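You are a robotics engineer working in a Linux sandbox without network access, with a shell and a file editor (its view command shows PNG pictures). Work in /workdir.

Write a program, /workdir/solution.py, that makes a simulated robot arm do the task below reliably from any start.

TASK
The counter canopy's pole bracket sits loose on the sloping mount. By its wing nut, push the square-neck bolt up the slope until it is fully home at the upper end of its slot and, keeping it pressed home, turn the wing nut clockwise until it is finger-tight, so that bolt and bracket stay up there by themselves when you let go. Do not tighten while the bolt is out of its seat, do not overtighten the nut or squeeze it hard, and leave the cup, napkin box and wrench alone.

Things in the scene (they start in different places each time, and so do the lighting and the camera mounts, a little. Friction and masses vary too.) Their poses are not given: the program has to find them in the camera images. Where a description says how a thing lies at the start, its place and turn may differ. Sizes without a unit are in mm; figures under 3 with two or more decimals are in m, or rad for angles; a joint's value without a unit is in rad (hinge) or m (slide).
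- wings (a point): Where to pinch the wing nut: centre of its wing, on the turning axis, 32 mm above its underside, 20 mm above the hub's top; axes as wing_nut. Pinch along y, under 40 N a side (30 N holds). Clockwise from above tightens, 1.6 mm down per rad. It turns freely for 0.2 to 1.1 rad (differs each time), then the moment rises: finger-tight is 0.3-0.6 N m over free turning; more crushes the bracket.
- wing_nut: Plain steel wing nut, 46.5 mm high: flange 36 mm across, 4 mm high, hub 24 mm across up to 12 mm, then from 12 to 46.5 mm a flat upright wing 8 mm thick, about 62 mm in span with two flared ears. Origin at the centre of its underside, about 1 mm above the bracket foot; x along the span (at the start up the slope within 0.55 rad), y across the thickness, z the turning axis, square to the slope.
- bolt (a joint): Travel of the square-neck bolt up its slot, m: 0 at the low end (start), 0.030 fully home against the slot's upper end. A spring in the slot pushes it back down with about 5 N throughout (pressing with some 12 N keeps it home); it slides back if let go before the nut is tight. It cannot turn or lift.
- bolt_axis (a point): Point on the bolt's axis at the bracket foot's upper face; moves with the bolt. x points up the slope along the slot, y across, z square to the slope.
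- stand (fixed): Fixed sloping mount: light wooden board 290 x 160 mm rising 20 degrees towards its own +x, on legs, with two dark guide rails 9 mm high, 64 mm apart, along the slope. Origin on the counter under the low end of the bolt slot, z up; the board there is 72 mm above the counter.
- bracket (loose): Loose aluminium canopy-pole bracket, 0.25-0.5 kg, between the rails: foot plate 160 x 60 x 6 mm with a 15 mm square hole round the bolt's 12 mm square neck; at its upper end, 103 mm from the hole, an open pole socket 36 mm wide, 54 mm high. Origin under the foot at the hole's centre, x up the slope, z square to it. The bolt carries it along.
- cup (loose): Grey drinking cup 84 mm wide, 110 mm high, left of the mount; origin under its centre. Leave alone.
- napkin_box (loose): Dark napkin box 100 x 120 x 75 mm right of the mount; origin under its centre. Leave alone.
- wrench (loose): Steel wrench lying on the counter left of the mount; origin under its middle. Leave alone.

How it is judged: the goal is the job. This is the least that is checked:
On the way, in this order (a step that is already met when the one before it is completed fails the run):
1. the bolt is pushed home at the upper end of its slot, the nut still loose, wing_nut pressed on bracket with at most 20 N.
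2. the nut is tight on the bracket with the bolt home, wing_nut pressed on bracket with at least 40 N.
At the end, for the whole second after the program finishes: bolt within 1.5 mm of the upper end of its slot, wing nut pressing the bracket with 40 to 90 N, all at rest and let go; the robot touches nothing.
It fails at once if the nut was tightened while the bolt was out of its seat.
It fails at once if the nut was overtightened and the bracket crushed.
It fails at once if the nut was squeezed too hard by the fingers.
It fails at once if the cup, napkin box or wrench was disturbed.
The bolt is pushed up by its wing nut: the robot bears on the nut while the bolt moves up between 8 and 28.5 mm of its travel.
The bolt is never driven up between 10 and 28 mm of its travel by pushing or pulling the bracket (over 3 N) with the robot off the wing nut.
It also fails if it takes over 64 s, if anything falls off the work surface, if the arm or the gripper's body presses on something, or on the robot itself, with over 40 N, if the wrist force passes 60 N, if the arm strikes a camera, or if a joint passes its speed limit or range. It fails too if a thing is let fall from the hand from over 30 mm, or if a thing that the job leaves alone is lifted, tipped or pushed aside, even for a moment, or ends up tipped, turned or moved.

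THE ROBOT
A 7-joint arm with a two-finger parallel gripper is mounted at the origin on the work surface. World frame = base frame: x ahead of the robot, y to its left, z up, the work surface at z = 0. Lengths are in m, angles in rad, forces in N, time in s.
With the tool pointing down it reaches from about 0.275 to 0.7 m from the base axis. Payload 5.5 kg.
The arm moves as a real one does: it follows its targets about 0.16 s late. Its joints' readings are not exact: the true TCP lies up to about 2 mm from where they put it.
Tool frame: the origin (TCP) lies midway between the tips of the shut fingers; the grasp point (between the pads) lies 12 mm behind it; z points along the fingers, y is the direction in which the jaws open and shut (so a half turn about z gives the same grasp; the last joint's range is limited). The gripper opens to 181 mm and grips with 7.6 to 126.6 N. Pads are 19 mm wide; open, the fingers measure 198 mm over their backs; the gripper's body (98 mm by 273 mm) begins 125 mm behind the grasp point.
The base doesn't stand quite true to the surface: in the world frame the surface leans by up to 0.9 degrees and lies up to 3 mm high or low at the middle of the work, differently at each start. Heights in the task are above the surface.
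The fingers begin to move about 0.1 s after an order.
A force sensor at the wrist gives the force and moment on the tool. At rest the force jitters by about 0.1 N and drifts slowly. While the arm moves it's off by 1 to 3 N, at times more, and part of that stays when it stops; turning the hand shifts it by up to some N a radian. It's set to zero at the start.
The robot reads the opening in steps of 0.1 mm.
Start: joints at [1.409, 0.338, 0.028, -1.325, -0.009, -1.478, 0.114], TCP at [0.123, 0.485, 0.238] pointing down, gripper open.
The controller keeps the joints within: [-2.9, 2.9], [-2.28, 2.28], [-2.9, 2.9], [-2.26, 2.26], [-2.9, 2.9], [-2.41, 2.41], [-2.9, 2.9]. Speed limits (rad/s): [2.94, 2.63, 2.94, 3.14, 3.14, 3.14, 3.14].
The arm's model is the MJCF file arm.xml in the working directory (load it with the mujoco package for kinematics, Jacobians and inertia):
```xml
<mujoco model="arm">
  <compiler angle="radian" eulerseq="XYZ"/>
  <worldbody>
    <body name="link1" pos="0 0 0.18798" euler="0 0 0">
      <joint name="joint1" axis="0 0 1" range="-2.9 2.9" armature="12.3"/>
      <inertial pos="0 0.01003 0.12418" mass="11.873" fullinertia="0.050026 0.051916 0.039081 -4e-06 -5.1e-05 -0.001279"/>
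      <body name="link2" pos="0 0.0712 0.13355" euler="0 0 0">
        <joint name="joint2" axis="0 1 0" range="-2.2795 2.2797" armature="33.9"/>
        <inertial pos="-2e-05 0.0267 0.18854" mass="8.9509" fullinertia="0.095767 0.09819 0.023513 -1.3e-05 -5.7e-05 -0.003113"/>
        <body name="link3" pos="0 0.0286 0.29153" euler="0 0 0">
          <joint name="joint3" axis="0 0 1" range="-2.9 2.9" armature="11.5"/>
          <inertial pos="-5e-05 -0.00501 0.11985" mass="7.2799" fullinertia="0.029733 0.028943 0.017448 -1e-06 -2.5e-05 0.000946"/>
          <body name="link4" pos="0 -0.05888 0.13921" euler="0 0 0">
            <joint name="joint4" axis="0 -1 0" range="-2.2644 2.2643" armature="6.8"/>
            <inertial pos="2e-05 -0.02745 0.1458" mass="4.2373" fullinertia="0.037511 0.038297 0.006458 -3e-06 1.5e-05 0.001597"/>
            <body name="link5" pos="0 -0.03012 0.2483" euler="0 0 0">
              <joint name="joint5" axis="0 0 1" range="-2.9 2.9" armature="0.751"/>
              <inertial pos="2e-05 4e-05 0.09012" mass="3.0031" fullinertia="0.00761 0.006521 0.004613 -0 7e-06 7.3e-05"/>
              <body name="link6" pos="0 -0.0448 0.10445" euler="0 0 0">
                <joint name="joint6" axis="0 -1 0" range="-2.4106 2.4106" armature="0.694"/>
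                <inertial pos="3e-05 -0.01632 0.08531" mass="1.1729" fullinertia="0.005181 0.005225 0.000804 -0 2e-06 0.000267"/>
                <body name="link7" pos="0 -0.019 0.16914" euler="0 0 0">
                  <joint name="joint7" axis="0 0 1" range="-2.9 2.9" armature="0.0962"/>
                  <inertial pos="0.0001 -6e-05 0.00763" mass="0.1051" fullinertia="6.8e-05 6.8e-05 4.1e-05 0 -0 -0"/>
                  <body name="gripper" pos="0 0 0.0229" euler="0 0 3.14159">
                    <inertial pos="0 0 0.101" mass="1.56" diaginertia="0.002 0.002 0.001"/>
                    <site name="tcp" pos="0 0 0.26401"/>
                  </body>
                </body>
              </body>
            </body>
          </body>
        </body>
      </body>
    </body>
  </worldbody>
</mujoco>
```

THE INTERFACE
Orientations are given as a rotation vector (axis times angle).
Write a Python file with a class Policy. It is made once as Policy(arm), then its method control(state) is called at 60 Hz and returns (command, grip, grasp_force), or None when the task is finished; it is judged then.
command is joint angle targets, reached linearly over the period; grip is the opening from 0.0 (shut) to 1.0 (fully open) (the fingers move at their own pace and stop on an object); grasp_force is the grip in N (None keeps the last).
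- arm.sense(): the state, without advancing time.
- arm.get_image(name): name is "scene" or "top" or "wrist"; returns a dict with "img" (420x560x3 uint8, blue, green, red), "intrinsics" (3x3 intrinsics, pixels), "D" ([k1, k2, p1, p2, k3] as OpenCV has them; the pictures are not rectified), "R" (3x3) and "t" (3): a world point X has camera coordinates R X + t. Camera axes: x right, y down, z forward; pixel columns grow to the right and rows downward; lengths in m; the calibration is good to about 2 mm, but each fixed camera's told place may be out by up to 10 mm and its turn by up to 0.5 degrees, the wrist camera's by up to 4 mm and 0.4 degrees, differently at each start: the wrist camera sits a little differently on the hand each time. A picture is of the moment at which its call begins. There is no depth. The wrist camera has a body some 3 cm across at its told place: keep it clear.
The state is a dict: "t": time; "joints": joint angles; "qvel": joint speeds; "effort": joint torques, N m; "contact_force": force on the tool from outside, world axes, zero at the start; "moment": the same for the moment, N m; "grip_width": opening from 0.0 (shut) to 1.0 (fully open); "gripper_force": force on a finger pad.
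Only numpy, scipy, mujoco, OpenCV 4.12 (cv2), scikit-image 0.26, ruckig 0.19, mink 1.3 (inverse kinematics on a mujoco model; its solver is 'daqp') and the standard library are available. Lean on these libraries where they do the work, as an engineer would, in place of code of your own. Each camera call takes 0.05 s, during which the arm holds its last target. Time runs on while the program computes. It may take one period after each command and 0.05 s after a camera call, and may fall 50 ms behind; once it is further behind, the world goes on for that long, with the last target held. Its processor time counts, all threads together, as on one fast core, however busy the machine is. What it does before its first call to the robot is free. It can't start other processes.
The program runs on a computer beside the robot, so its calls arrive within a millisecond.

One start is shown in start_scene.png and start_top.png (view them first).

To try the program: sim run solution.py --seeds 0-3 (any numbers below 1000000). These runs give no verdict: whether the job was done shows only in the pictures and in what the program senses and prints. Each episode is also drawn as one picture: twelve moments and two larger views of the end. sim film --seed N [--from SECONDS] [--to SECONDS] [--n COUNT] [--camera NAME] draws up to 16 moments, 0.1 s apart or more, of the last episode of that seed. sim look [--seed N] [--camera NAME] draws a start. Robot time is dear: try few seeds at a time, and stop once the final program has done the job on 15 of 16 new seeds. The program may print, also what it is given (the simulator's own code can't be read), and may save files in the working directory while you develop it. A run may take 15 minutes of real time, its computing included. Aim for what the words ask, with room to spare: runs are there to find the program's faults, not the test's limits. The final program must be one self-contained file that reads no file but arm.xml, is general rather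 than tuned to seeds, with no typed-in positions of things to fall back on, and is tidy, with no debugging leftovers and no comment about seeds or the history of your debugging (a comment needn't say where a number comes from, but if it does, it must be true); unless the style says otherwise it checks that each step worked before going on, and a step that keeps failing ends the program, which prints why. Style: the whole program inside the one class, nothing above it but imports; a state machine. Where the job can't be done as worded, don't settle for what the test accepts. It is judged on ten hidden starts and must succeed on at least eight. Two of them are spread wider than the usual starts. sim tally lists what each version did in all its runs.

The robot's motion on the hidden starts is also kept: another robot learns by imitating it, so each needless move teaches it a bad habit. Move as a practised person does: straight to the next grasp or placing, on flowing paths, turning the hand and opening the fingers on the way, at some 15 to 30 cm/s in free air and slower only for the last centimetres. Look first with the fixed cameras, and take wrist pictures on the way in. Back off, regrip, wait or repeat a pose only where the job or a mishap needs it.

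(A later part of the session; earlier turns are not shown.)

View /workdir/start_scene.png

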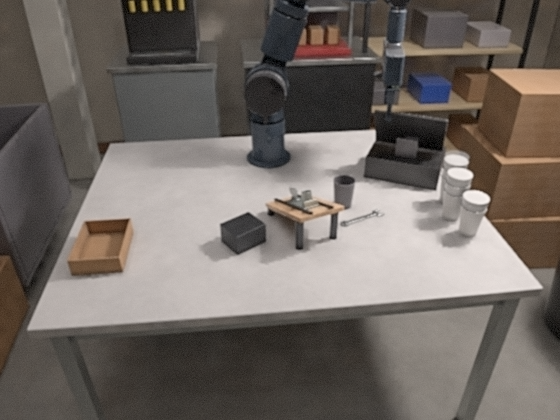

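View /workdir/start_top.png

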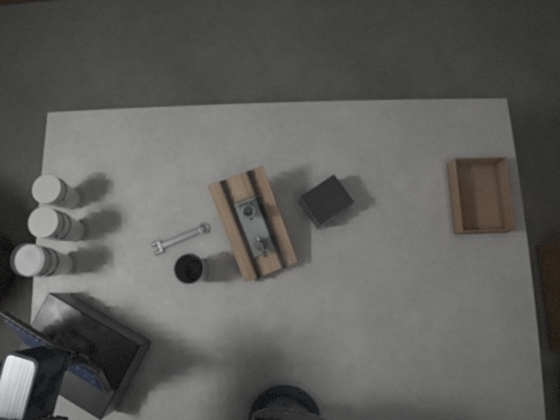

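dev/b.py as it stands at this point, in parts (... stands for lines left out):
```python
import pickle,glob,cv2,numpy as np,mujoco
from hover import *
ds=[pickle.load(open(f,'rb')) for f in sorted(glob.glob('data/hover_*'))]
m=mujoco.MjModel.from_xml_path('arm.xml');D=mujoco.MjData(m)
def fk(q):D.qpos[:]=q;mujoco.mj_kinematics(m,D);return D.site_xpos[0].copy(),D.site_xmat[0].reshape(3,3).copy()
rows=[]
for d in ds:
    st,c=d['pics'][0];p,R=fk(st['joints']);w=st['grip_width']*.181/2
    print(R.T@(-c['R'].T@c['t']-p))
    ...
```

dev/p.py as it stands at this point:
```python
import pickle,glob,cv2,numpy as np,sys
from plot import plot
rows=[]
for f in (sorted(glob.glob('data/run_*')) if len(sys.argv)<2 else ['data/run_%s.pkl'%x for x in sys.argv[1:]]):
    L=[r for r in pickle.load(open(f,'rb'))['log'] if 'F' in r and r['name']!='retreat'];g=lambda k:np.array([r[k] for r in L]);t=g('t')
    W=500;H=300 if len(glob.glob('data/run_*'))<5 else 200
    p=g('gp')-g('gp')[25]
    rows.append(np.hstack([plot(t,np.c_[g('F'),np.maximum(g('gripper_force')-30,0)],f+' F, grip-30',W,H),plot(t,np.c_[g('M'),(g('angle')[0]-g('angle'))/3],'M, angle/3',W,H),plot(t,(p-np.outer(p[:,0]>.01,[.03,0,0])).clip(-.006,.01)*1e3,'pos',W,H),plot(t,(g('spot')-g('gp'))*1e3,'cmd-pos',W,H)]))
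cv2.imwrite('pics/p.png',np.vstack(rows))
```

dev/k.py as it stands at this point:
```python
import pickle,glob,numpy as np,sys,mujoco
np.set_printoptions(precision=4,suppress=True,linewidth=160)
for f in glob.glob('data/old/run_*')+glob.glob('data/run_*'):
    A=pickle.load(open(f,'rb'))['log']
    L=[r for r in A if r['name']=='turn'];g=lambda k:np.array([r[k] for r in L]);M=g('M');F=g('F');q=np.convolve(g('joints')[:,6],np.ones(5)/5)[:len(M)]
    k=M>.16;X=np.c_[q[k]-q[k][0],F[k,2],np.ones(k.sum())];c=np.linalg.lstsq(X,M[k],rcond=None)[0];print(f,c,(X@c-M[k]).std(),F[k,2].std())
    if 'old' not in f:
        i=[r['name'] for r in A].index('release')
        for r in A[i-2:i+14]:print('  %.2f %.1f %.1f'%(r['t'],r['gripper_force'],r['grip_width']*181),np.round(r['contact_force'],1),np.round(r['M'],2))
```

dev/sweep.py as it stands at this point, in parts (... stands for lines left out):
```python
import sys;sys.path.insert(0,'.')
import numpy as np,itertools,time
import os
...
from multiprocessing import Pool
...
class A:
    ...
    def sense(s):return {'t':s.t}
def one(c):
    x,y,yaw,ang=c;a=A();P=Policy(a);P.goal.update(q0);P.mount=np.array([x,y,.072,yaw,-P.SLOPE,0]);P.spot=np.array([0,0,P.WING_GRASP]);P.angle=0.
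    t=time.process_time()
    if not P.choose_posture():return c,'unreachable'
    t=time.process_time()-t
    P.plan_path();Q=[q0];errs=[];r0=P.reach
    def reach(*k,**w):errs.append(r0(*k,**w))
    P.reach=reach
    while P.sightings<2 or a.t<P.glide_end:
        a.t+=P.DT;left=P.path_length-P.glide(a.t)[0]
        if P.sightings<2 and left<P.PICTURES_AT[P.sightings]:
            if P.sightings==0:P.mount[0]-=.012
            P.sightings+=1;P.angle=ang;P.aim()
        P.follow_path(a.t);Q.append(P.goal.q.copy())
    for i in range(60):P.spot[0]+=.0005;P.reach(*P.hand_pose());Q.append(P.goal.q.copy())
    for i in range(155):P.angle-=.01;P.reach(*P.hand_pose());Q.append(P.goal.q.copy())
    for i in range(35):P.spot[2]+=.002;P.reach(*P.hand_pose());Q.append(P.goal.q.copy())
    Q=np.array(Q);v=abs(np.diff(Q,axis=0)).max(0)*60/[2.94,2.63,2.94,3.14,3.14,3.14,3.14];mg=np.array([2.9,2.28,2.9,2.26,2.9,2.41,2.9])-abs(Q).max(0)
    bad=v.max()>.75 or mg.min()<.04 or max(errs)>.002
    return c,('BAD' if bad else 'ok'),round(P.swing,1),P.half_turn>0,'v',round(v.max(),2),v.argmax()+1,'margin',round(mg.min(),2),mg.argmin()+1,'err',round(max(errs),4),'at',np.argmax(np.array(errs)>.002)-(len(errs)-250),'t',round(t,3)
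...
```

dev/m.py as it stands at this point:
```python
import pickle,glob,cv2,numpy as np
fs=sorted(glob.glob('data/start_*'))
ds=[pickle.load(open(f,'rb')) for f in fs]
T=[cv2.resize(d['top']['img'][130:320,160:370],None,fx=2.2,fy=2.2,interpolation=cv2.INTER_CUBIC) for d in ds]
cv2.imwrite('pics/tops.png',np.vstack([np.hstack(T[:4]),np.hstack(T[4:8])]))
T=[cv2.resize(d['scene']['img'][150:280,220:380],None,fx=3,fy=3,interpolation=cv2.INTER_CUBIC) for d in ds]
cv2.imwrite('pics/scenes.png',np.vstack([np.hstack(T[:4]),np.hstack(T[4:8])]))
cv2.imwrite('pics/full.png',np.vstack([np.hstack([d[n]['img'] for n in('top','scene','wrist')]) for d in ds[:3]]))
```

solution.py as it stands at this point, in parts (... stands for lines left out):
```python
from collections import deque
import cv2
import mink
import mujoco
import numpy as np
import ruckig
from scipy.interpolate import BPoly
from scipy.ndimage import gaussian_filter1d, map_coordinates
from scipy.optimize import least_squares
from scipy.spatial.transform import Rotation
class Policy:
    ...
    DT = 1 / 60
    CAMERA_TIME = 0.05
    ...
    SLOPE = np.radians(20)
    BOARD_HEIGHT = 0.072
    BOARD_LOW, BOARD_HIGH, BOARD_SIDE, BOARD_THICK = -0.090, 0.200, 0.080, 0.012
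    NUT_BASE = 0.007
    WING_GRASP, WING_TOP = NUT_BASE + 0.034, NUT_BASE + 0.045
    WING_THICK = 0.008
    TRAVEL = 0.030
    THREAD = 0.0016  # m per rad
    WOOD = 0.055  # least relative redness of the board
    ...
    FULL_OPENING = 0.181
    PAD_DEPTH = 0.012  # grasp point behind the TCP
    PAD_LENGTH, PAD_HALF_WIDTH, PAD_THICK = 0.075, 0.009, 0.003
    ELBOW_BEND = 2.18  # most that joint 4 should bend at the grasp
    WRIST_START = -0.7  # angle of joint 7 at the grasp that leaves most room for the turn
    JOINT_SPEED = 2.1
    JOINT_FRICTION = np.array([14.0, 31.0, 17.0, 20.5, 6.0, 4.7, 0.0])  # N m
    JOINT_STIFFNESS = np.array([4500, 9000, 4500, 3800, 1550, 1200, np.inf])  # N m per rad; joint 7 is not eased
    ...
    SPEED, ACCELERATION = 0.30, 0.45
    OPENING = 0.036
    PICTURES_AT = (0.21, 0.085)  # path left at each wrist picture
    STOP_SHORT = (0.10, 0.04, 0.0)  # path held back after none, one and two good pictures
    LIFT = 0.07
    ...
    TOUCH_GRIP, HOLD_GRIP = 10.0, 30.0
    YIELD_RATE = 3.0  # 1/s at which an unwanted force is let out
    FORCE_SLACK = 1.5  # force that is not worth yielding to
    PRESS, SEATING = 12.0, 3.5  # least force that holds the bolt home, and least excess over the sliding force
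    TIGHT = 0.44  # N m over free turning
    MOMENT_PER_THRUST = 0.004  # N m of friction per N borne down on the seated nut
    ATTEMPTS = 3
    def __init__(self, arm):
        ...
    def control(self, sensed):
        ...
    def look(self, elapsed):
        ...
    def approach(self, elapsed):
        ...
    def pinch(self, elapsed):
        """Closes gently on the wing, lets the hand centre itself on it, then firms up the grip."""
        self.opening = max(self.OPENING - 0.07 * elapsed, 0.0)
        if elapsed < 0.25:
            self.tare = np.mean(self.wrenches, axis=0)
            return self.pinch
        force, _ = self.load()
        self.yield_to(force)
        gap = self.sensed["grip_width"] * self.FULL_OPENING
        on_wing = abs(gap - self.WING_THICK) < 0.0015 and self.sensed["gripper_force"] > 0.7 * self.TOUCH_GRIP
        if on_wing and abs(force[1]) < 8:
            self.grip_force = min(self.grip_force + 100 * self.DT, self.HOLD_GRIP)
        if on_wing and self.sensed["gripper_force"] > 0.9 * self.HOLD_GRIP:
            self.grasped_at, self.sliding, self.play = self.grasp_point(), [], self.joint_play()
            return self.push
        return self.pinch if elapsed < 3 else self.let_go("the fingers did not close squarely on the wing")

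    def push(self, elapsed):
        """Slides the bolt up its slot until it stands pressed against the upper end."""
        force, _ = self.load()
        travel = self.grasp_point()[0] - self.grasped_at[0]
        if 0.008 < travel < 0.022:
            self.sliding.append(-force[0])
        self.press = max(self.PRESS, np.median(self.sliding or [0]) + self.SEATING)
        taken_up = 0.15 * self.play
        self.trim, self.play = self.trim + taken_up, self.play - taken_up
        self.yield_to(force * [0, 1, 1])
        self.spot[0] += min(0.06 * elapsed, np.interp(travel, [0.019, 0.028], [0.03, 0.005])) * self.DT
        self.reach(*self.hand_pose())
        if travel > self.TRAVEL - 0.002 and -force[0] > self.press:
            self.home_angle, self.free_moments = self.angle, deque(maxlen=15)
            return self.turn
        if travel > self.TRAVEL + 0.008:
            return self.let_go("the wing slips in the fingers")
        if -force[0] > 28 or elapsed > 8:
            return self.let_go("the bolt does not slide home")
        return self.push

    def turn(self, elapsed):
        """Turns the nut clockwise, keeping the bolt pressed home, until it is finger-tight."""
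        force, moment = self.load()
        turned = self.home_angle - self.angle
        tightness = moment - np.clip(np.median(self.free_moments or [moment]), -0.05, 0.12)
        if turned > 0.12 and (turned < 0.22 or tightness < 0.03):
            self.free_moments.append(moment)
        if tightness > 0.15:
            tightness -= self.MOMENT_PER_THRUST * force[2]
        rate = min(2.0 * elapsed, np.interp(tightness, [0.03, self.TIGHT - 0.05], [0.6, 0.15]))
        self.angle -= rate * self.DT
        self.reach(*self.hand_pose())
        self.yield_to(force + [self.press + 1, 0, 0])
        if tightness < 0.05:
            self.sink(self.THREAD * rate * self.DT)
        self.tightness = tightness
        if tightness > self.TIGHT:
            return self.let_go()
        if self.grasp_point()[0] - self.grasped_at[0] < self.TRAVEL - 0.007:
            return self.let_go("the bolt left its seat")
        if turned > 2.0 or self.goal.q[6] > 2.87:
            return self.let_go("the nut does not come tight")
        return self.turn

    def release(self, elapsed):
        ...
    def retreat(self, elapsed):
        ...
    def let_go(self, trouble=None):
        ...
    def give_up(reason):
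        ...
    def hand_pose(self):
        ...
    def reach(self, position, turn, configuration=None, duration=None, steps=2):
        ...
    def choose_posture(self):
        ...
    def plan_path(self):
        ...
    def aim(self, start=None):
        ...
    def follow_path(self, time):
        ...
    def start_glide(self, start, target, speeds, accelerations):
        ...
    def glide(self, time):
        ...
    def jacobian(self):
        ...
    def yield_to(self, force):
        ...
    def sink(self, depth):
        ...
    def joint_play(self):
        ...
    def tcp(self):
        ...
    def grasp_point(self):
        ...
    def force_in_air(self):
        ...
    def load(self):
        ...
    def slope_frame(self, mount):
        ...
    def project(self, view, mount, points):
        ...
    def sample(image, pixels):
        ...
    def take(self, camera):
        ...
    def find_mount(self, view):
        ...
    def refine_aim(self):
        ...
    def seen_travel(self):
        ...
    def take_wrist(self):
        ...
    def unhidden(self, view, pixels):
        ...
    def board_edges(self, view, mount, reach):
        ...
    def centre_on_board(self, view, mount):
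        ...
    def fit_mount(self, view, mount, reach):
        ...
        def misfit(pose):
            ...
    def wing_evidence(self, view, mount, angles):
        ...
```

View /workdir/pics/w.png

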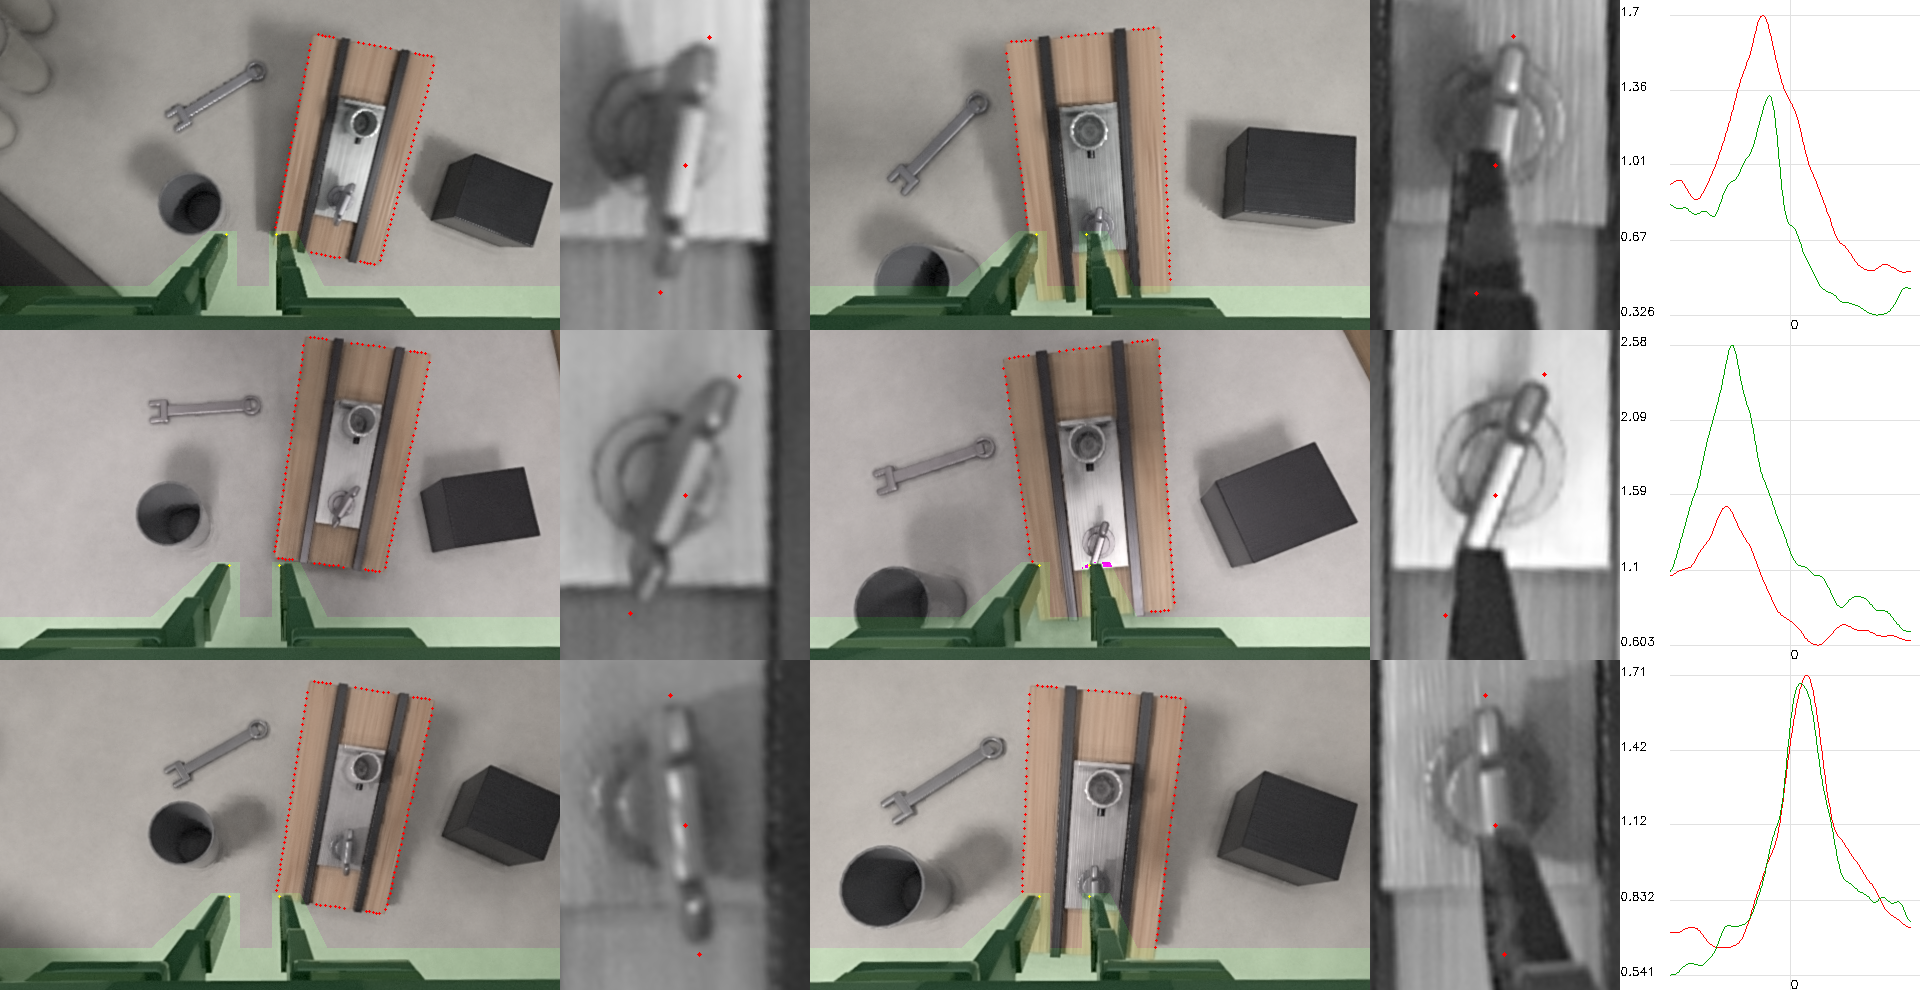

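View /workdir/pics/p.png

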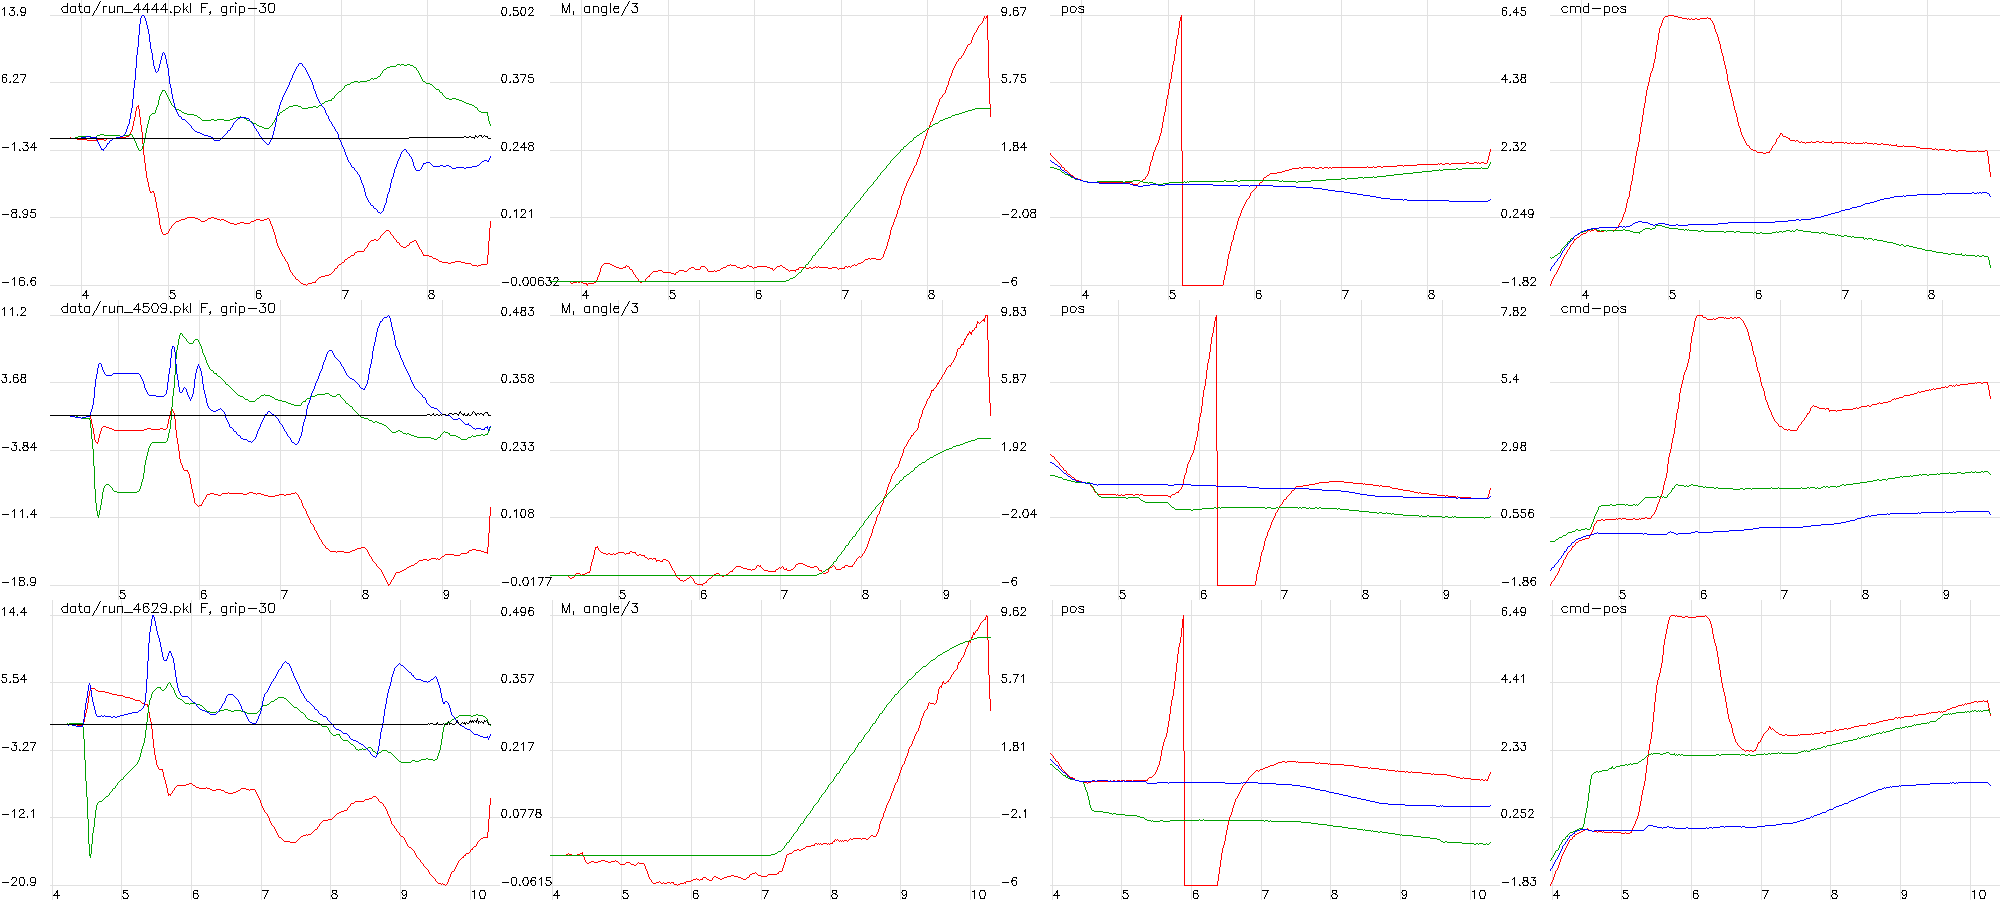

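```bash
cd /workdir; sed -i "s/a=A();P=Policy(a);/a=A();P=Policy(a);P.sensed={'t':0};/" dev/sweep.py; OMP_NUM_THREADS=1 python dev/sweep.py .405,.43,.5,.7
cat > dev/skew.py <<'E'
import sys;sys.path.insert(0,'.')
import pickle,glob,cv2,numpy as np,mujoco
from solution import Policy
np.set_printoptions(precision=2,suppress=True,linewidth=160)
class A:
    def get_image(s,n):return s.c
a=A();P=Policy(a);m=P.model;D=mujoco.MjData(m)
def vel(st,pt):
    D.qpos[:]=st['joints'];mujoco.mj_forward(m,D);J=np.zeros((3,7));mujoco.mj_jac(m,D,J,None,pt,m.body('gripper').id);return J@st['qvel']
for f in sorted(glob.glob('data/hover_*')):
    d=pickle.load(open(f,'rb'));a.c=d['top'];mo=P.find_mount(P.take('top'));print(f);m0=None
    for i,(st,c) in enumerate(d['pics'][:7]):
        a.c=c;P.sensed=st;v=P.take_wrist()
        if i==0:mo=P.centre_on_board(v,mo);mo,n=P.fit_mount(v,mo,7)
        mo,n=P.fit_mount(v,mo,4);R,o=P.slope_frame(mo)
        if m0 is None:m0=o
        print('  ',(o-m0)@R*1e3,vel(st,o)@R*1e3,'h %.3f'%((v['eye']-o)@R[:,2]))
X=[]
for f in sorted(glob.glob('data/run_*')+glob.glob('data/old/run_*')):
    d=pickle.load(open(f,'rb'));L=[r for r in d['log'] if r['name']=='push'];mo=L[-1]['mount'];R,o=P.slope_frame(mo);w=[p for p in d['pics'] if p[0]=='wrist'][-2]
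    X.append([L[-1]['gp'][1]*1e3,*(vel(w[1],o)@R*1e3)]);print(f,np.array(X[-1]))
X=np.array(X);print(np.polyfit(X[:,2],X[:,0],1)*[1e3,1],np.corrcoef(X[:,2],X[:,0])[0,1])
E
python dev/skew.py
```

```text
(0.405, 0, 0, -0.55) BAD -1.0 False v 0.67 7 margin 0.02 7 err 0.0015 at -213 t 0.034
(0.7, 0, -0.45, -0.55) BAD 0.0 False v 0.41 7 margin 0.02 7 err 0.0002 at -238 t 0.005
118 120
data/hover_4629.pkl
   [0. 0. 0.] [ 132.19 -249.91 -192.87] h 0.480
   [ 0.4  -0.05  0.69] [  82.6  -202.67 -159.13] h 0.461
   [ 0.76 -0.4   1.08] [ 144.21 -137.33 -188.68] h 0.438
   [ 1.22 -0.83  1.49] [  82.4   -84.08 -189.73] h 0.405
   [ 1.67 -1.29  1.98] [  39.62  -99.65 -148.7 ] h 0.370
   [ 1.9  -1.6   2.17] [  35.99   -9.02 -100.02] h 0.350
   [ 1.65 -1.92  2.  ] [-0.23  0.9  -1.11] h 0.316
data/hover_4942.pkl
   [0. 0. 0.] [ -33.48 -290.15 -122.87] h 0.471
   [-0.04 -0.12  0.1 ] [ -11.96 -197.94 -125.97] h 0.456
   [ 0.15 -0.52  0.67] [  -1.04 -196.91 -154.84] h 0.436
   [-0.02 -1.    0.95] [ -17.95 -167.75 -148.63] h 0.410
   [-0.14 -1.32  0.98] [ -17.31  -64.32 -134.6 ] h 0.375
   [-0.45 -1.49  1.13] [ 12.64 -41.08 -89.29] h 0.357
   [ 0.23 -1.54  1.4 ] [-0.35 -0.47  0.13] h 0.320
data/hover_5284.pkl
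   [0. 0. 0.] [ 104.88 -282.8  -184.55] h 0.486
   [0.07 0.13 0.22] [  82.12 -177.57 -166.54] h 0.465
   [0.58 0.06 0.29] [  88.49 -154.07 -185.75] h 0.441
   [ 0.87 -0.12  0.38] [  67.92 -156.41 -179.82] h 0.411
   [ 1.03 -0.11  0.82] [  33.4   -63.49 -144.37] h 0.376
   [ 1.03 -0.32  1.  ] [ 30.82 -26.19 -98.74] h 0.356
   [ 2.06 -0.13  1.28] [-0.52 -0.15 -0.62] h 0.320
data/hover_6171.pkl
   [0. 0. 0.] [ 151.51 -354.96 -233.8 ] h 0.489
   [ 0.99 -0.31  0.81] [ 125.84 -246.   -180.15] h 0.466
   [ 1.27 -0.72  1.01] [ 160.62 -152.66 -191.74] h 0.442
   [ 1.48 -1.22  1.69] [ 103.26 -119.79 -194.15] h 0.411
   [ 1.06 -1.73  2.05] [  70.34  -68.3  -146.62] h 0.377
   [ 1.86 -2.07  2.24] [ 88.11 -11.86 -97.09] h 0.358
   [ 2.46 -2.66  1.76] [-0.11  0.38 -0.25] h 0.321
data/old/run_4444.pkl [   0.51   15.71  -86.93 -233.78]
data/old/run_4509.pkl [  -1.91   33.    -85.5  -223.56]
data/old/run_4629.pkl [  -2.37   23.69  -73.88 -224.32]
data/old/run_4730.pkl [  -0.93   65.06  -12.18 -222.73]
data/old/run_4953.pkl [  -1.     -4.11 -129.88 -226.37]
data/old/run_5131.pkl [  -0.65   52.54  -31.27 -236.28]
data/old/run_5280.pkl [  -0.64    6.74  -85.72 -233.98]
data/old/run_5700.pkl [  -2.61   65.04  -41.83 -263.35]
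data/old/run_5865.pkl [  -2.95   72.2   -22.27 -261.68]
data/old/run_6171.pkl [  -1.86  -33.76    9.92 -251.43]
data/old/run_6565.pkl [   0.33   17.94  -67.79 -161.18]
data/run_4444.pkl [   0.17  -27.2   -85.28 -228.64]
data/run_4509.pkl [  -1.64   16.06  -71.24 -222.1 ]
data/run_4629.pkl [  -2.22   -0.48  -84.07 -221.84]
[-9.21 -1.84] -0.30703009357490263
```

```bash
cd /workdir; python - <<'E'
s=open('solution.py').read()
def rep(a,b):
    global s
    assert a in s,a
    s=s.replace(a,b)
rep("abs(force[1]) < 8","abs(force[1]) < 12")
rep("travel > self.TRAVEL - 0.002 and","travel > self.TRAVEL - 0.003 and")
rep('''[0.6, 0.15]))
''','''[0.6, 0.15]))
        rate *= np.interp(-force[0], [5.5, 7.5], [0, 1])  # no turning unless the bolt is pressed home
''')
rep("if turned > 2.0 or self.goal.q[6] > 2.87:","if turned > 2.0 or self.goal.q[6] > 2.87 or elapsed > 15:")
open('solution.py','w').write(s)
E
sim run solution.py --seeds 100-107 | grep -v 'drawn\|printed'; sed -n '/# -* vision/,$p' solution.py
```

```text
seed 100: ran (11.65 s)
  peaks (forces smoothed over 0.04 s; joint_speed as a share of its limit): {'wrist_N': 21.95, 'joint_speed': 0.25}
    Done: nut tightened to 0.44 N m and seen about 31 mm up the slot.
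seed 101: ran (12.2 s)
  peaks (forces smoothed over 0.04 s; joint_speed as a share of its limit): {'wrist_N': 19.91, 'joint_speed': 0.26}
    Done: nut tightened to 0.44 N m and seen about 30 mm up the slot.
seed 102: ran (10.93 s)
  peaks (forces smoothed over 0.04 s; joint_speed as a share of its limit): {'wrist_N': 24.05, 'joint_speed': 0.46}
    Done: nut tightened to 0.44 N m and seen about 30 mm up the slot.
seed 103: ran (11.85 s)
  peaks (forces smoothed over 0.04 s; joint_speed as a share of its limit): {'wrist_N': 19.34, 'joint_speed': 0.33}
    Done: nut tightened to 0.45 N m and seen about 30 mm up the slot.
seed 104: ran (11.3 s)
  peaks (forces smoothed over 0.04 s; joint_speed as a share of its limit): {'wrist_N': 19.95, 'joint_speed': 0.45}
    Done: nut tightened to 0.45 N m and seen about 31 mm up the slot.
seed 105: ran (11.52 s)
  peaks (forces smoothed over 0.04 s; joint_speed as a share of its limit): {'wrist_N': 27.79, 'joint_speed': 0.23}
    Done: nut tightened to 0.44 N m and seen about 32 mm up the slot.
seed 106: ran (12.52 s, 0.06 s of it while the program computed)
  peaks (forces smoothed over 0.04 s; joint_speed as a share of its limit): {'wrist_N': 20.25, 'joint_speed': 0.25}
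    Done: nut tightened to 0.44 N m and seen about 31 mm up the slot.
seed 107: ran (12.82 s)
  peaks (forces smoothed over 0.04 s; joint_speed as a share of its limit): {'wrist_N': 21.14, 'joint_speed': 0.25}
    Done: nut tightened to 0.44 N m and seen about 30 mm up the slot.
8 run
    # ------------------------------------------------------------------ vision

    def slope_frame(self, mount):
        """Axes and origin of the slope frame for a mount pose."""
        return Rotation.from_euler("ZYX", mount[3:]).as_matrix(), mount[:3]

    def project(self, view, mount, points):
        """Pixels of points given in the slope frame."""
        axes, origin = self.slope_frame(mount)
        seen = points @ (view["K"] @ view["R"] @ axes).T + view["K"] @ view["R"] @ (origin - view["eye"])
        return seen[..., :2] / seen[..., 2:]

    @staticmethod
    def sample(image, pixels):
        """Values of an image at an array of pixels; NaN outside it."""
        return map_coordinates(image, [pixels[..., 1], pixels[..., 0]], order=1, cval=np.nan)

    def take(self, camera):
        """A rectified picture as brightness, redness beyond the counter's, and likeness to wood."""
        shot = self.arm.get_image(camera)
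        K, R = np.asarray(shot["intrinsics"]), np.asarray(shot["R"])
        image = cv2.undistort(np.float32(shot["img"]), K, np.asarray(shot["D"]))
        blue, green, red = cv2.split(image)
        grey = (blue + green + red) / 3
        bright = grey[::6, ::6] > np.median(grey[::6, ::6])
        balance = np.percentile(red[::6, ::6][bright] / (blue[::6, ::6][bright] + 1), 30)
        redness = cv2.GaussianBlur(red - np.float32(balance) * blue, (0, 0), 0.7)
        return {"K": K, "R": R, "eye": -R.T @ shot["t"], "grey": grey, "red": redness,
                "wood": redness / (2 * grey + 20)}

    def find_mount(self, view):
        """Rough mount pose from the top camera: the board-sized wooden patch with metal in its middle."""
        mask = cv2.morphologyEx(np.uint8(view["wood"] > self.WOOD), cv2.MORPH_CLOSE, np.ones((7, 7), np.uint8))
        board_size = np.array([self.BOARD_HIGH - self.BOARD_LOW, 2 * self.BOARD_SIDE])
        to_middle = (self.BOARD_HIGH + self.BOARD_LOW) / 2
        bracket = np.array([[x, y, 0.006] for x in (0.04, 0.05, 0.06) for y in (-0.015, 0, 0.015)])
        best, best_misfit = None, 0.03
        for contour in cv2.findContours(mask, cv2.RETR_EXTERNAL, cv2.CHAIN_APPROX_SIMPLE)[0]:
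            if cv2.contourArea(contour) < 2000:
                continue
            rays = np.c_[contour[:, 0], np.ones(len(contour))] @ np.linalg.inv(view["K"]).T @ view["R"]
            mount = np.array([0, 0, self.BOARD_HEIGHT, 0, 0, 0])
            for _ in range(5):
                axes, origin = self.slope_frame(mount)
                depth = (origin - view["eye"]) @ axes[:, 2] / (rays @ axes[:, 2])
                outline = (view["eye"] + rays * depth[:, None] - origin) @ axes[:, :2]
                box = cv2.boxPoints(cv2.minAreaRect(np.float32(outline))) @ axes[:, :2].T + origin
                length, width = sorted([box[1] - box[0], box[2] - box[1]], key=np.linalg.norm, reverse=True)
                middle = box.mean(axis=0)[:2]
                uphill = length[:2] * np.sign(length[:2] @ middle)  # the board rises away from the robot
                uphill /= np.linalg.norm(uphill)
                mount = np.r_[middle - uphill * to_middle * np.cos(self.SLOPE), self.BOARD_HEIGHT,
                              np.arctan2(uphill[1], uphill[0]), -self.SLOPE, 0]
            misfit = np.linalg.norm(np.linalg.norm([length, width], axis=1) - board_size)
            metal = np.median(self.sample(view["wood"], self.project(view, mount, bracket))) < self.WOOD
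            if metal and misfit < best_misfit:
                best, best_misfit = mount, misfit
        return best

    def refine_aim(self):
        """Takes a wrist picture and, if it is clear, updates the mount pose, the wing's angle and the move."""
        view = self.take_wrist()
        mount = self.mount
        if self.sightings == 0:
            mount = self.centre_on_board(view, mount)
            mount, _ = self.fit_mount(view, mount, reach=7)
        mount, agreeing = self.fit_mount(view, mount, reach=4)
        if agreeing < 28:
            self.misses += 1
            return
        angles = np.arange(-0.8, 0.8, 0.01)
        evidence, visible = self.wing_evidence(view, mount, angles)
        self.mount = mount
        self.evidence = self.evidence + evidence * visible ** 3
        self.best_visible = max(self.best_visible, visible)
        wing_clear = self.best_visible > 0.7 and self.evidence.max() > 1.35 * np.median(self.evidence)
        if wing_clear:
            self.angle = angles[self.evidence.argmax()]
        if wing_clear or self.sightings == 0:
            self.sightings += 1
        else:
            self.misses += 1
        self.aim()

    def seen_travel(self):
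        """How far up the slot a wrist picture shows the nut."""
        view = self.take_wrist()
        mount, _ = self.fit_mount(view, self.mount, reach=6)
        uphill = np.r_[self.slope_frame(mount)[0][:, 0], 0, 0, 0]
        angles = self.angle + np.arange(-0.15, 0.15, 0.02)
        travels = np.arange(0, self.TRAVEL + 0.008, 0.001)
        evidence = [self.wing_evidence(view, mount + travel * uphill, angles)[0].max() for travel in travels]
        return travels[gaussian_filter1d(evidence, 2.0).argmax()]

    def take_wrist(self):
        """A wrist picture, with the camera's place corrected by where the rear ends of the pads show in it."""
        self.last_picture = self.sensed["t"]
        view = self.take("wrist")
        tcp = self.tcp()
        axes = tcp.rotation().as_matrix()
        hand = np.r_[tcp.translation(), Rotation.from_matrix(axes).as_euler("ZYX")]
        half_gap = self.sensed["grip_width"] * self.FULL_OPENING / 2
        width, rear = self.PAD_HALF_WIDTH, -self.PAD_LENGTH

        shade = np.log(view["grey"] + 20)
        rightward, downward = cv2.Sobel(shade, -1, 1, 0), cv2.Sobel(shade, -1, 0, 1)
        shifts = np.mgrid[-12:12.1:0.5, -12:12.1:0.5].reshape(2, -1).T
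        match = 0
        for side in (-1, 1):
            ys = side * (half_gap + self.PAD_THICK * np.array([0.25, 0.5, 0.75]))
            rims = ((-side * rightward, [[x, side * half_gap, rear] for x in np.linspace(-width, width, 6)]),
                    (downward, [[-width, y, rear] for y in ys]),
                    (-downward / 4, [[width, y, rear] for y in ys]))
            for brightening, points in rims:
                pixels = self.project(view, hand, np.array(points)) + shifts[:, None]
                match = match + np.sqrt(np.maximum(self.sample(brightening, pixels), 0)).mean(axis=1)
        told = self.project(view, hand, np.array([[0, 0, rear], [0.001, 0, rear], [0, 0.001, rear]]))
        offset = np.linalg.solve((told[1:] - told[0]).T / 0.001, shifts[match.argmax()])
        view["eye"] = view["eye"] - axes[:, :2] @ offset
        view["fingertips"] = self.project(view, hand, np.array([[width, -half_gap, 0], [width, half_gap, 0]]))
        return view

    def unhidden(self, view, pixels):
        """Which pixels of a wrist picture the hand leaves free."""
        u, v = pixels[..., 0], pixels[..., 1]
        left, right = view["fingertips"]
        below = v - left[1] + 4
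        on_left = (u > left[0] - 18 - 1.1 * below) & (u < left[0] + 10)
        on_right = (u > right[0] - 8) & (u < right[0] + 20 + 0.5 * below)
        return (below < 0) | ((below < 55) & ~on_left & ~on_right)

    def board_edges(self, view, mount, reach):
        """Points on the board's outline, and a line in the picture through each that it should lie on."""
        xs = np.arange(self.BOARD_LOW + 0.008, self.BOARD_HIGH - 0.005, 0.008)
        ys = np.r_[np.linspace(-0.073, -0.053, 5), np.linspace(-0.021, 0.021, 7), np.linspace(0.053, 0.073, 5)]
        points = np.array([[x, s * self.BOARD_SIDE, 0] for s in (-1, 1) for x in xs]
                          + [[x, y, 0] for x in (self.BOARD_LOW, self.BOARD_HIGH) for y in ys])
        outward = np.repeat([[0, -1, 0], [0, 1, 0], [-1, 0, 0], [1, 0, 0]], [len(xs)] * 2 + [len(ys)] * 2, axis=0)
        axes, origin = self.slope_frame(mount)
        flank_seen = np.sum(((view["eye"] - origin) @ axes - points) * outward, axis=1) > 0
        points[flank_seen, 2] = -self.BOARD_THICK

        pixels = self.project(view, mount, points)
        tangent = self.project(view, mount, points + 0.001 * np.cross([0, 0, 1], outward)) - pixels
        normal = np.c_[-tangent[:, 1], tangent[:, 0]] / np.linalg.norm(tangent, axis=1, keepdims=True)
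        steps = np.arange(-reach - 3, reach + 3.1, 0.25)
        scan = pixels[:, None] + steps[:, None] * normal[:, None]
        red = np.where(self.unhidden(view, scan), self.sample(view["red"], scan), np.nan)
        wood = self.sample(view["wood"], scan)
        fall = -gaussian_filter1d(red, 2.0, axis=1, order=1)[:, 12:-12]
        leaves_wood = (wood[:, :-24] > self.WOOD) & (wood[:, 24:] < self.WOOD)
        fall = np.nan_to_num(fall) * leaves_wood
        found = fall.max(axis=1) > 0.5
        edge = pixels + steps[12:-12][fall.argmax(axis=1), None] * normal
        return points[found], edge[found], normal[found]

    def centre_on_board(self, view, mount):
        """Slides a rough mount pose in the board's plane to where the board's pattern matches best."""
        cell, margin = 0.003, 14
        xs = np.arange(self.BOARD_LOW - 0.06, self.BOARD_HIGH + 0.06, cell)
        ys = np.arange(-self.BOARD_SIDE - 0.06, self.BOARD_SIDE + 0.06, cell)
        x, y = np.meshgrid(xs, ys, indexing="ij")
        pixels = self.project(view, mount, np.dstack([x, y, 0 * x]))
        wood = np.clip(self.sample(view["wood"], pixels) - self.WOOD, -0.04, 0.04)
        wood = np.nan_to_num(wood) * self.unhidden(view, pixels)
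        on_board = (x > self.BOARD_LOW) & (x < self.BOARD_HIGH) & (abs(y) < self.BOARD_SIDE)
        covered = (abs(y) < 0.044) & ((abs(y) > 0.032) | ((x > -0.03) & (x < 0.13)))
        pattern = np.where(on_board & ~covered, 1, -1)[margin:-margin, margin:-margin]
        match = cv2.matchTemplate(np.float32(wood), np.float32(pattern), cv2.TM_CCORR)
        shift = (np.array(np.unravel_index(match.argmax(), match.shape)) - margin) * cell
        return np.r_[mount[:3] + self.slope_frame(mount)[0][:, :2] @ shift, mount[3:]]

    def fit_mount(self, view, mount, reach):
        """Mount pose that best fits the board's edges in a picture, and how many edge points agree with it."""
        points, edge, normal = self.board_edges(view, mount, reach)
        expected = np.r_[mount[:2], self.BOARD_HEIGHT, mount[3], -self.SLOPE, 0]
        spread = np.array([0.004, 0.004, 0.004, 0.05, 0.006, 0.006])

        def misfit(pose):
            gaps = np.sum((self.project(view, pose, points) - edge) * normal, axis=1)
            return np.r_[gaps, (pose - expected) / spread]

        fit = least_squares(misfit, mount, loss="soft_l1", f_scale=0.7, x_scale=[1, 1, 1, 5, 5, 5], max_nfev=5)
        return fit.x, np.sum(abs(fit.fun[:-6]) < 1.2)

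    def wing_evidence(self, view, mount, angles):
        """For each angle, how clearly a picture shows the wing's outline; and the share of it that is in view.

        The outline is the wing's two sides, its tips and the notches beside its ears.
        """
        cell, half = 0.0005, 66
        x, y = np.mgrid[-half:half + 1, -half:half + 1] * cell
        pixels = self.project(view, mount, np.dstack([x, y, np.full_like(x, self.WING_TOP)]))
        plan = np.where(self.unhidden(view, pixels), self.sample(view["grey"], pixels), np.nan)
        slope_x, slope_y = np.gradient(plan)

        sides = [(x, s * 0.0037) for x in np.linspace(-0.028, 0.028, 25) for s in (-1, 1)]
        ends = [(s * x, y) for x in (0.0140, 0.0175, 0.0295) for y in np.linspace(-0.003, 0.003, 8) for s in (-1, 1)]
        x, y = np.transpose(sides + ends) / cell
        cos, sin = np.cos(angles)[:, None], np.sin(angles)[:, None]
        spots = np.dstack([x * sin + y * cos, x * cos - y * sin]) + half
        gx, gy = self.sample(slope_x, spots), self.sample(slope_y, spots)
        across, along = np.sqrt(abs(gy * cos - gx * sin)), np.sqrt(abs(gx * cos + gy * sin))
        contrast = np.where(np.arange(len(x)) < len(sides), across - along / 2, along - across / 2)
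        visible = np.isfinite(contrast).mean(axis=1)
        evidence = np.nan_to_num(contrast).mean(axis=1) / np.maximum(visible, 0.6)
        evidence = gaussian_filter1d(evidence, 0.03 / (angles[1] - angles[0]))
        return evidence, visible[evidence.argmax()]
```

```bash
cd /workdir; sim run solution.py --seeds 108-115 | grep -v 'drawn\|printed'
cat > dev/margin.py <<'E'
import sys;sys.path.insert(0,'.')
import pickle,glob,cv2,numpy as np
from solution import Policy
class A:
    def get_image(s,n):return s.c
a=A();P=Policy(a)
tops=[pickle.load(open(f,'rb'))['top'] for f in glob.glob('data/start_*')]+[pickle.load(open(f,'rb'))['pics'][0][2] for f in glob.glob('data/old/run_*')]
for name,fn in dict(plain=lambda i:i,sat80=lambda i:i*.8+.2*i.mean(2,keepdims=True),sat65=lambda i:i*.65+.35*i.mean(2,keepdims=True),dark=lambda i:i*.5,bright=lambda i:i*1.5,warm=lambda i:i*[.85,1,1.15],cool=lambda i:i*[1.15,1,.85]).items():
    n=0
    for c in tops:
        a.c=c;m0=P.find_mount(P.take(''));a.c=dict(c,img=np.uint8(np.clip(fn(c['img']*1.),0,255)));m=P.find_mount(P.take(''));n+=m is not None and np.linalg.norm(m[:2]-m0[:2])<.008
    print(name,n,len(tops))
E
python dev/margin.py
python - <<'E'
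import cv2,glob,numpy as np
T=[]
for s in range(100,116):
    im=cv2.imread(sorted(glob.glob('/workdir/pics/film_*_%d.png'%s))[-1])[675:1035,40:520].copy();cv2.putText(im,str(s),(5,350),0,.7,(0,255,255),2);T.append(im)
cv2.imwrite('/workdir/pics/ends.png',np.vstack([np.hstack(T[i:i+4]) for i in range(0,16,4)]))
E
sim tally
```

View /workdir/pics/ends.png

```text
seed 108: ran (12.15 s)
  peaks (forces smoothed over 0.04 s; joint_speed as a share of its limit): {'wrist_N': 17.33, 'joint_speed': 0.28}
    Done: nut tightened to 0.44 N m and seen about 31 mm up the slot.
seed 109: ran (11.73 s)
  peaks (forces smoothed over 0.04 s; joint_speed as a share of its limit): {'wrist_N': 20.45, 'joint_speed': 0.25}
    Done: nut tightened to 0.44 N m and seen about 31 mm up the slot.
seed 110: ran (11.85 s)
  peaks (forces smoothed over 0.04 s; joint_speed as a share of its limit): {'wrist_N': 19.93, 'joint_speed': 0.25}
    Done: nut tightened to 0.44 N m and seen about 32 mm up the slot.
seed 111: ran (12.27 s)
  peaks (forces smoothed over 0.04 s; joint_speed as a share of its limit): {'wrist_N': 21.12, 'joint_speed': 0.31}
    Done: nut tightened to 0.44 N m and seen about 30 mm up the slot.
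seed 112: ran (11.7 s)
  peaks (forces smoothed over 0.04 s; joint_speed as a share of its limit): {'wrist_N': 25.54, 'joint_speed': 0.33}
    Done: nut tightened to 0.44 N m and seen about 28 mm up the slot.
seed 113: ran (12.45 s)
  peaks (forces smoothed over 0.04 s; joint_speed as a share of its limit): {'wrist_N': 19.25, 'joint_speed': 0.42}
    Done: nut tightened to 0.45 N m and seen about 31 mm up the slot.
seed 114: ran (11.68 s)
  peaks (forces smoothed over 0.04 s; joint_speed as a share of its limit): {'wrist_N': 17.92, 'joint_speed': 0.36}
    Done: nut tightened to 0.44 N m and seen about 29 mm up the slot.
seed 115: ran (10.97 s)
  peaks (forces smoothed over 0.04 s; joint_speed as a share of its limit): {'wrist_N': 18.14, 'joint_speed': 0.39}
    Done: nut tightened to 0.44 N m and seen about 32 mm up the slot.
8 run
plain 19 19
sat80 19 19
sat65 19 19
dark 19 19
bright 19 19
warm 19 19
cool 19 19
version 1, dev/grab.py: 8 runs, on seeds 0-7; peak wrist force 0 N, highest fall 0 mm, largest shift of a thing to be left alone 0 mm
version 2, dev/hover.py: 4 runs, on seeds 0-3; peak wrist force 2 N, highest fall 0 mm, largest shift of a thing to be left alone 0 mm
version 3, dev/logged.py: 2 runs, on seeds 0-1; peak wrist force 25 N, highest fall 0 mm, largest shift of a thing to be left alone 0 mm
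version 4, dev/logged.py: 3 runs, on seeds 0-2; peak wrist force 51 N, highest fall 0 mm, largest shift of a thing to be left alone 0 mm
version 5, dev/logged.py: 3 runs, on seeds 0-2; peak wrist force 28 N, highest fall 0 mm, largest shift of a thing to be left alone 0 mm
version 6, dev/logged.py: 4 runs, on seeds 4-7; peak wrist force 29 N, highest fall 0 mm, largest shift of a thing to be left alone 0 mm
version 7, dev/logged.py: 6 runs, on seeds 5-10; peak wrist force 34 N, highest fall 0 mm, largest shift of a thing to be left alone 0 mm
version 8, dev/logged.py: 5 runs, on seeds 6-10; peak wrist force 25 N, highest fall 0 mm, largest shift of a thing to be left alone 0 mm
version 9, dev/fault.py: 1 runs, on seeds 3; peak wrist force 20 N, highest fall 1 mm, largest shift of a thing to be left alone 0 mm
version 10, dev/logged.py: 3 runs, on seeds 0,6,8; peak wrist force 22 N, highest fall 0 mm, largest shift of a thing to be left alone 0 mm
version 11, solution.py as it stands: 16 runs, on seeds 100-115; peak wrist force 28 N, highest fall 0 mm, largest shift of a thing to be left alone 0 mm
```

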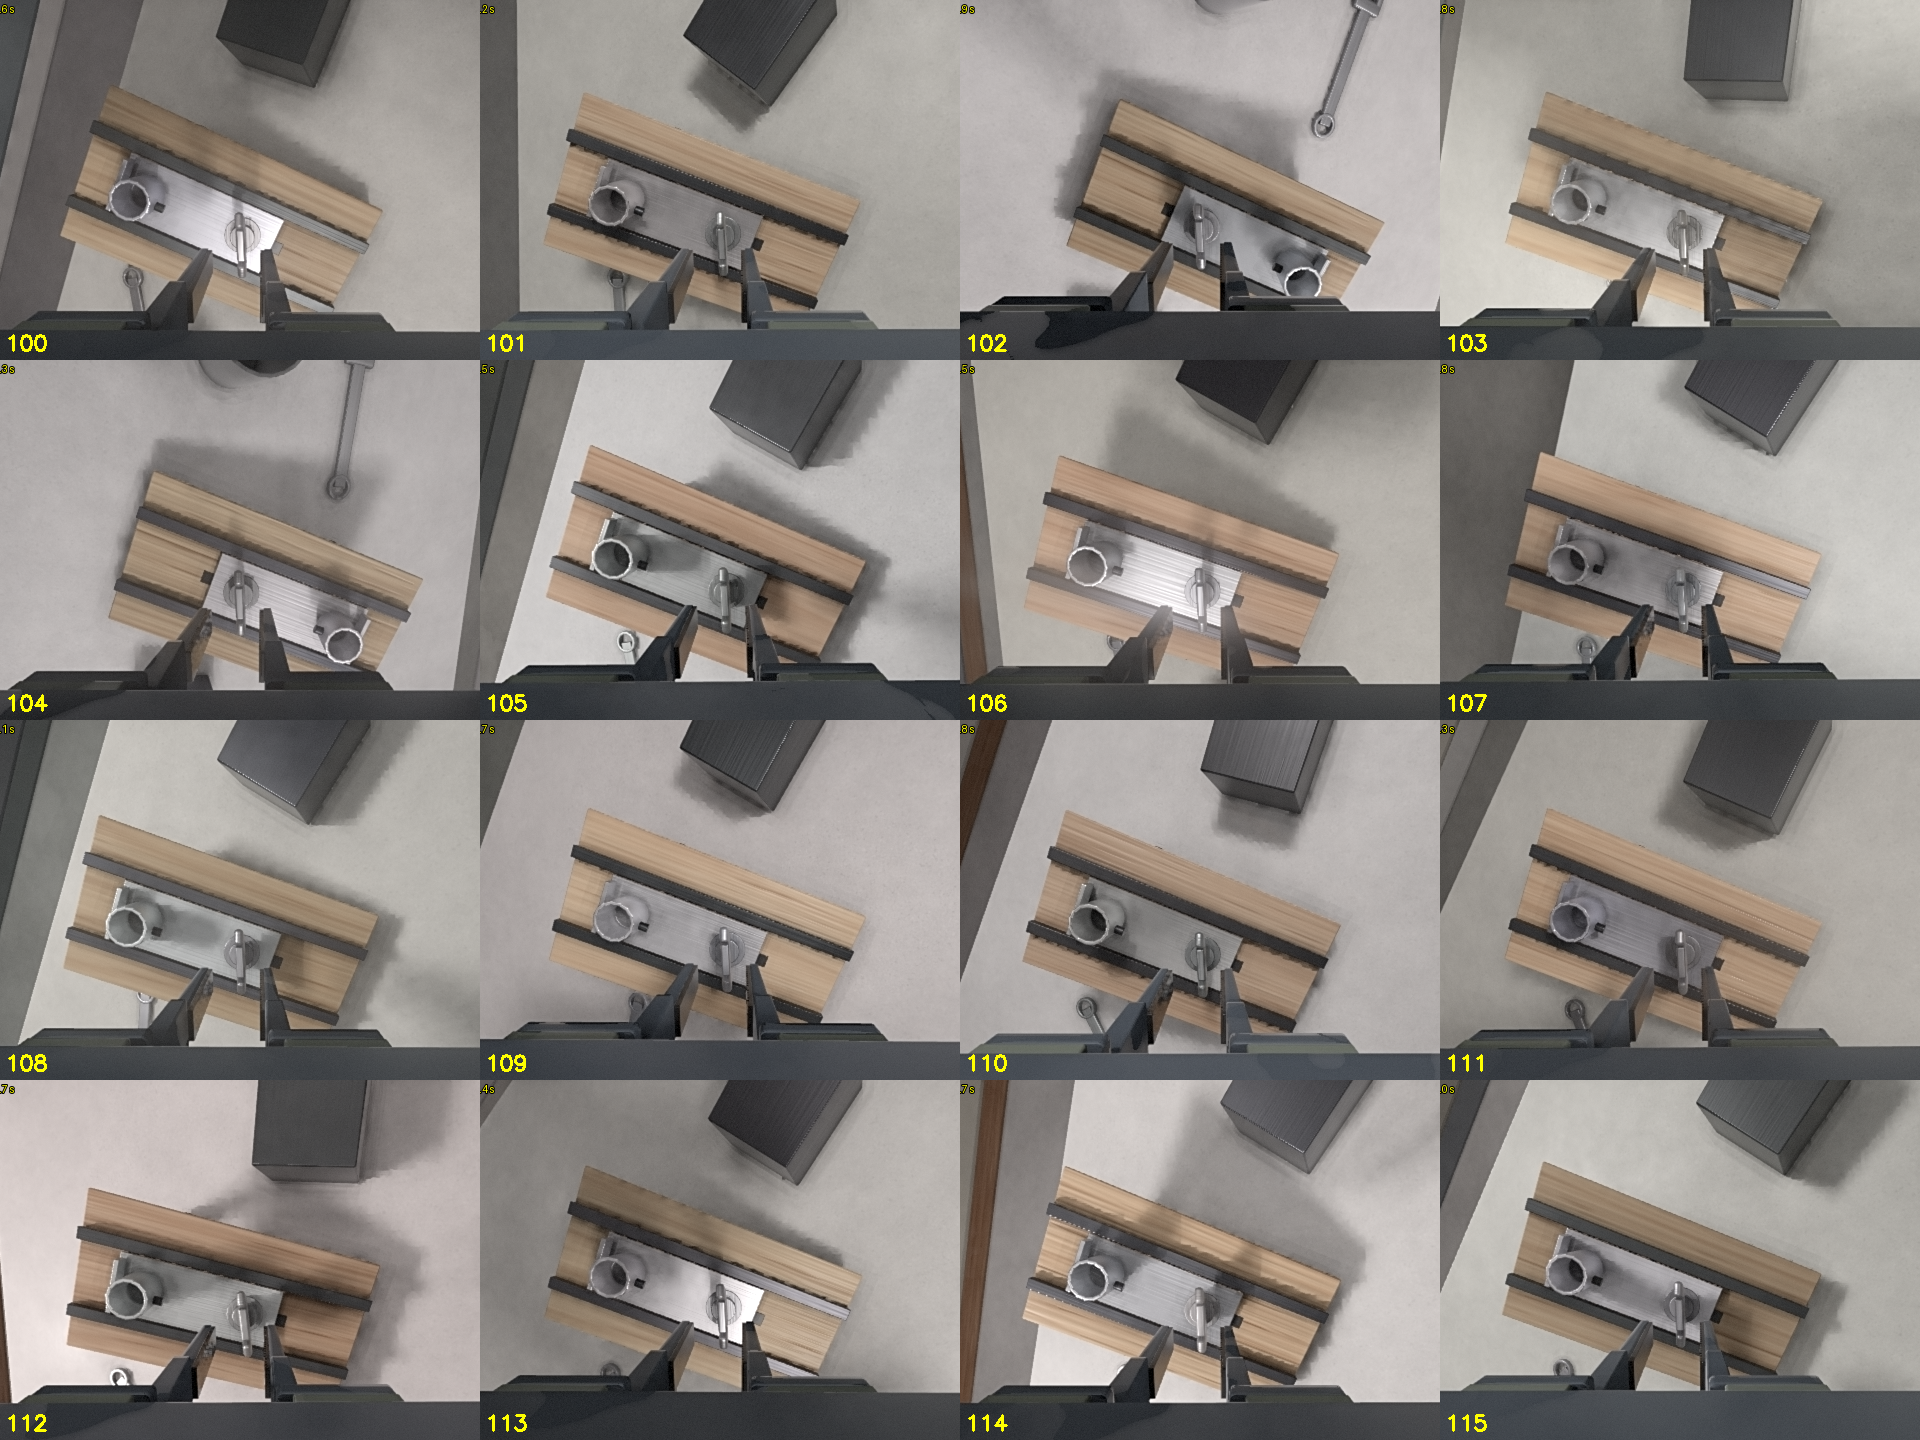

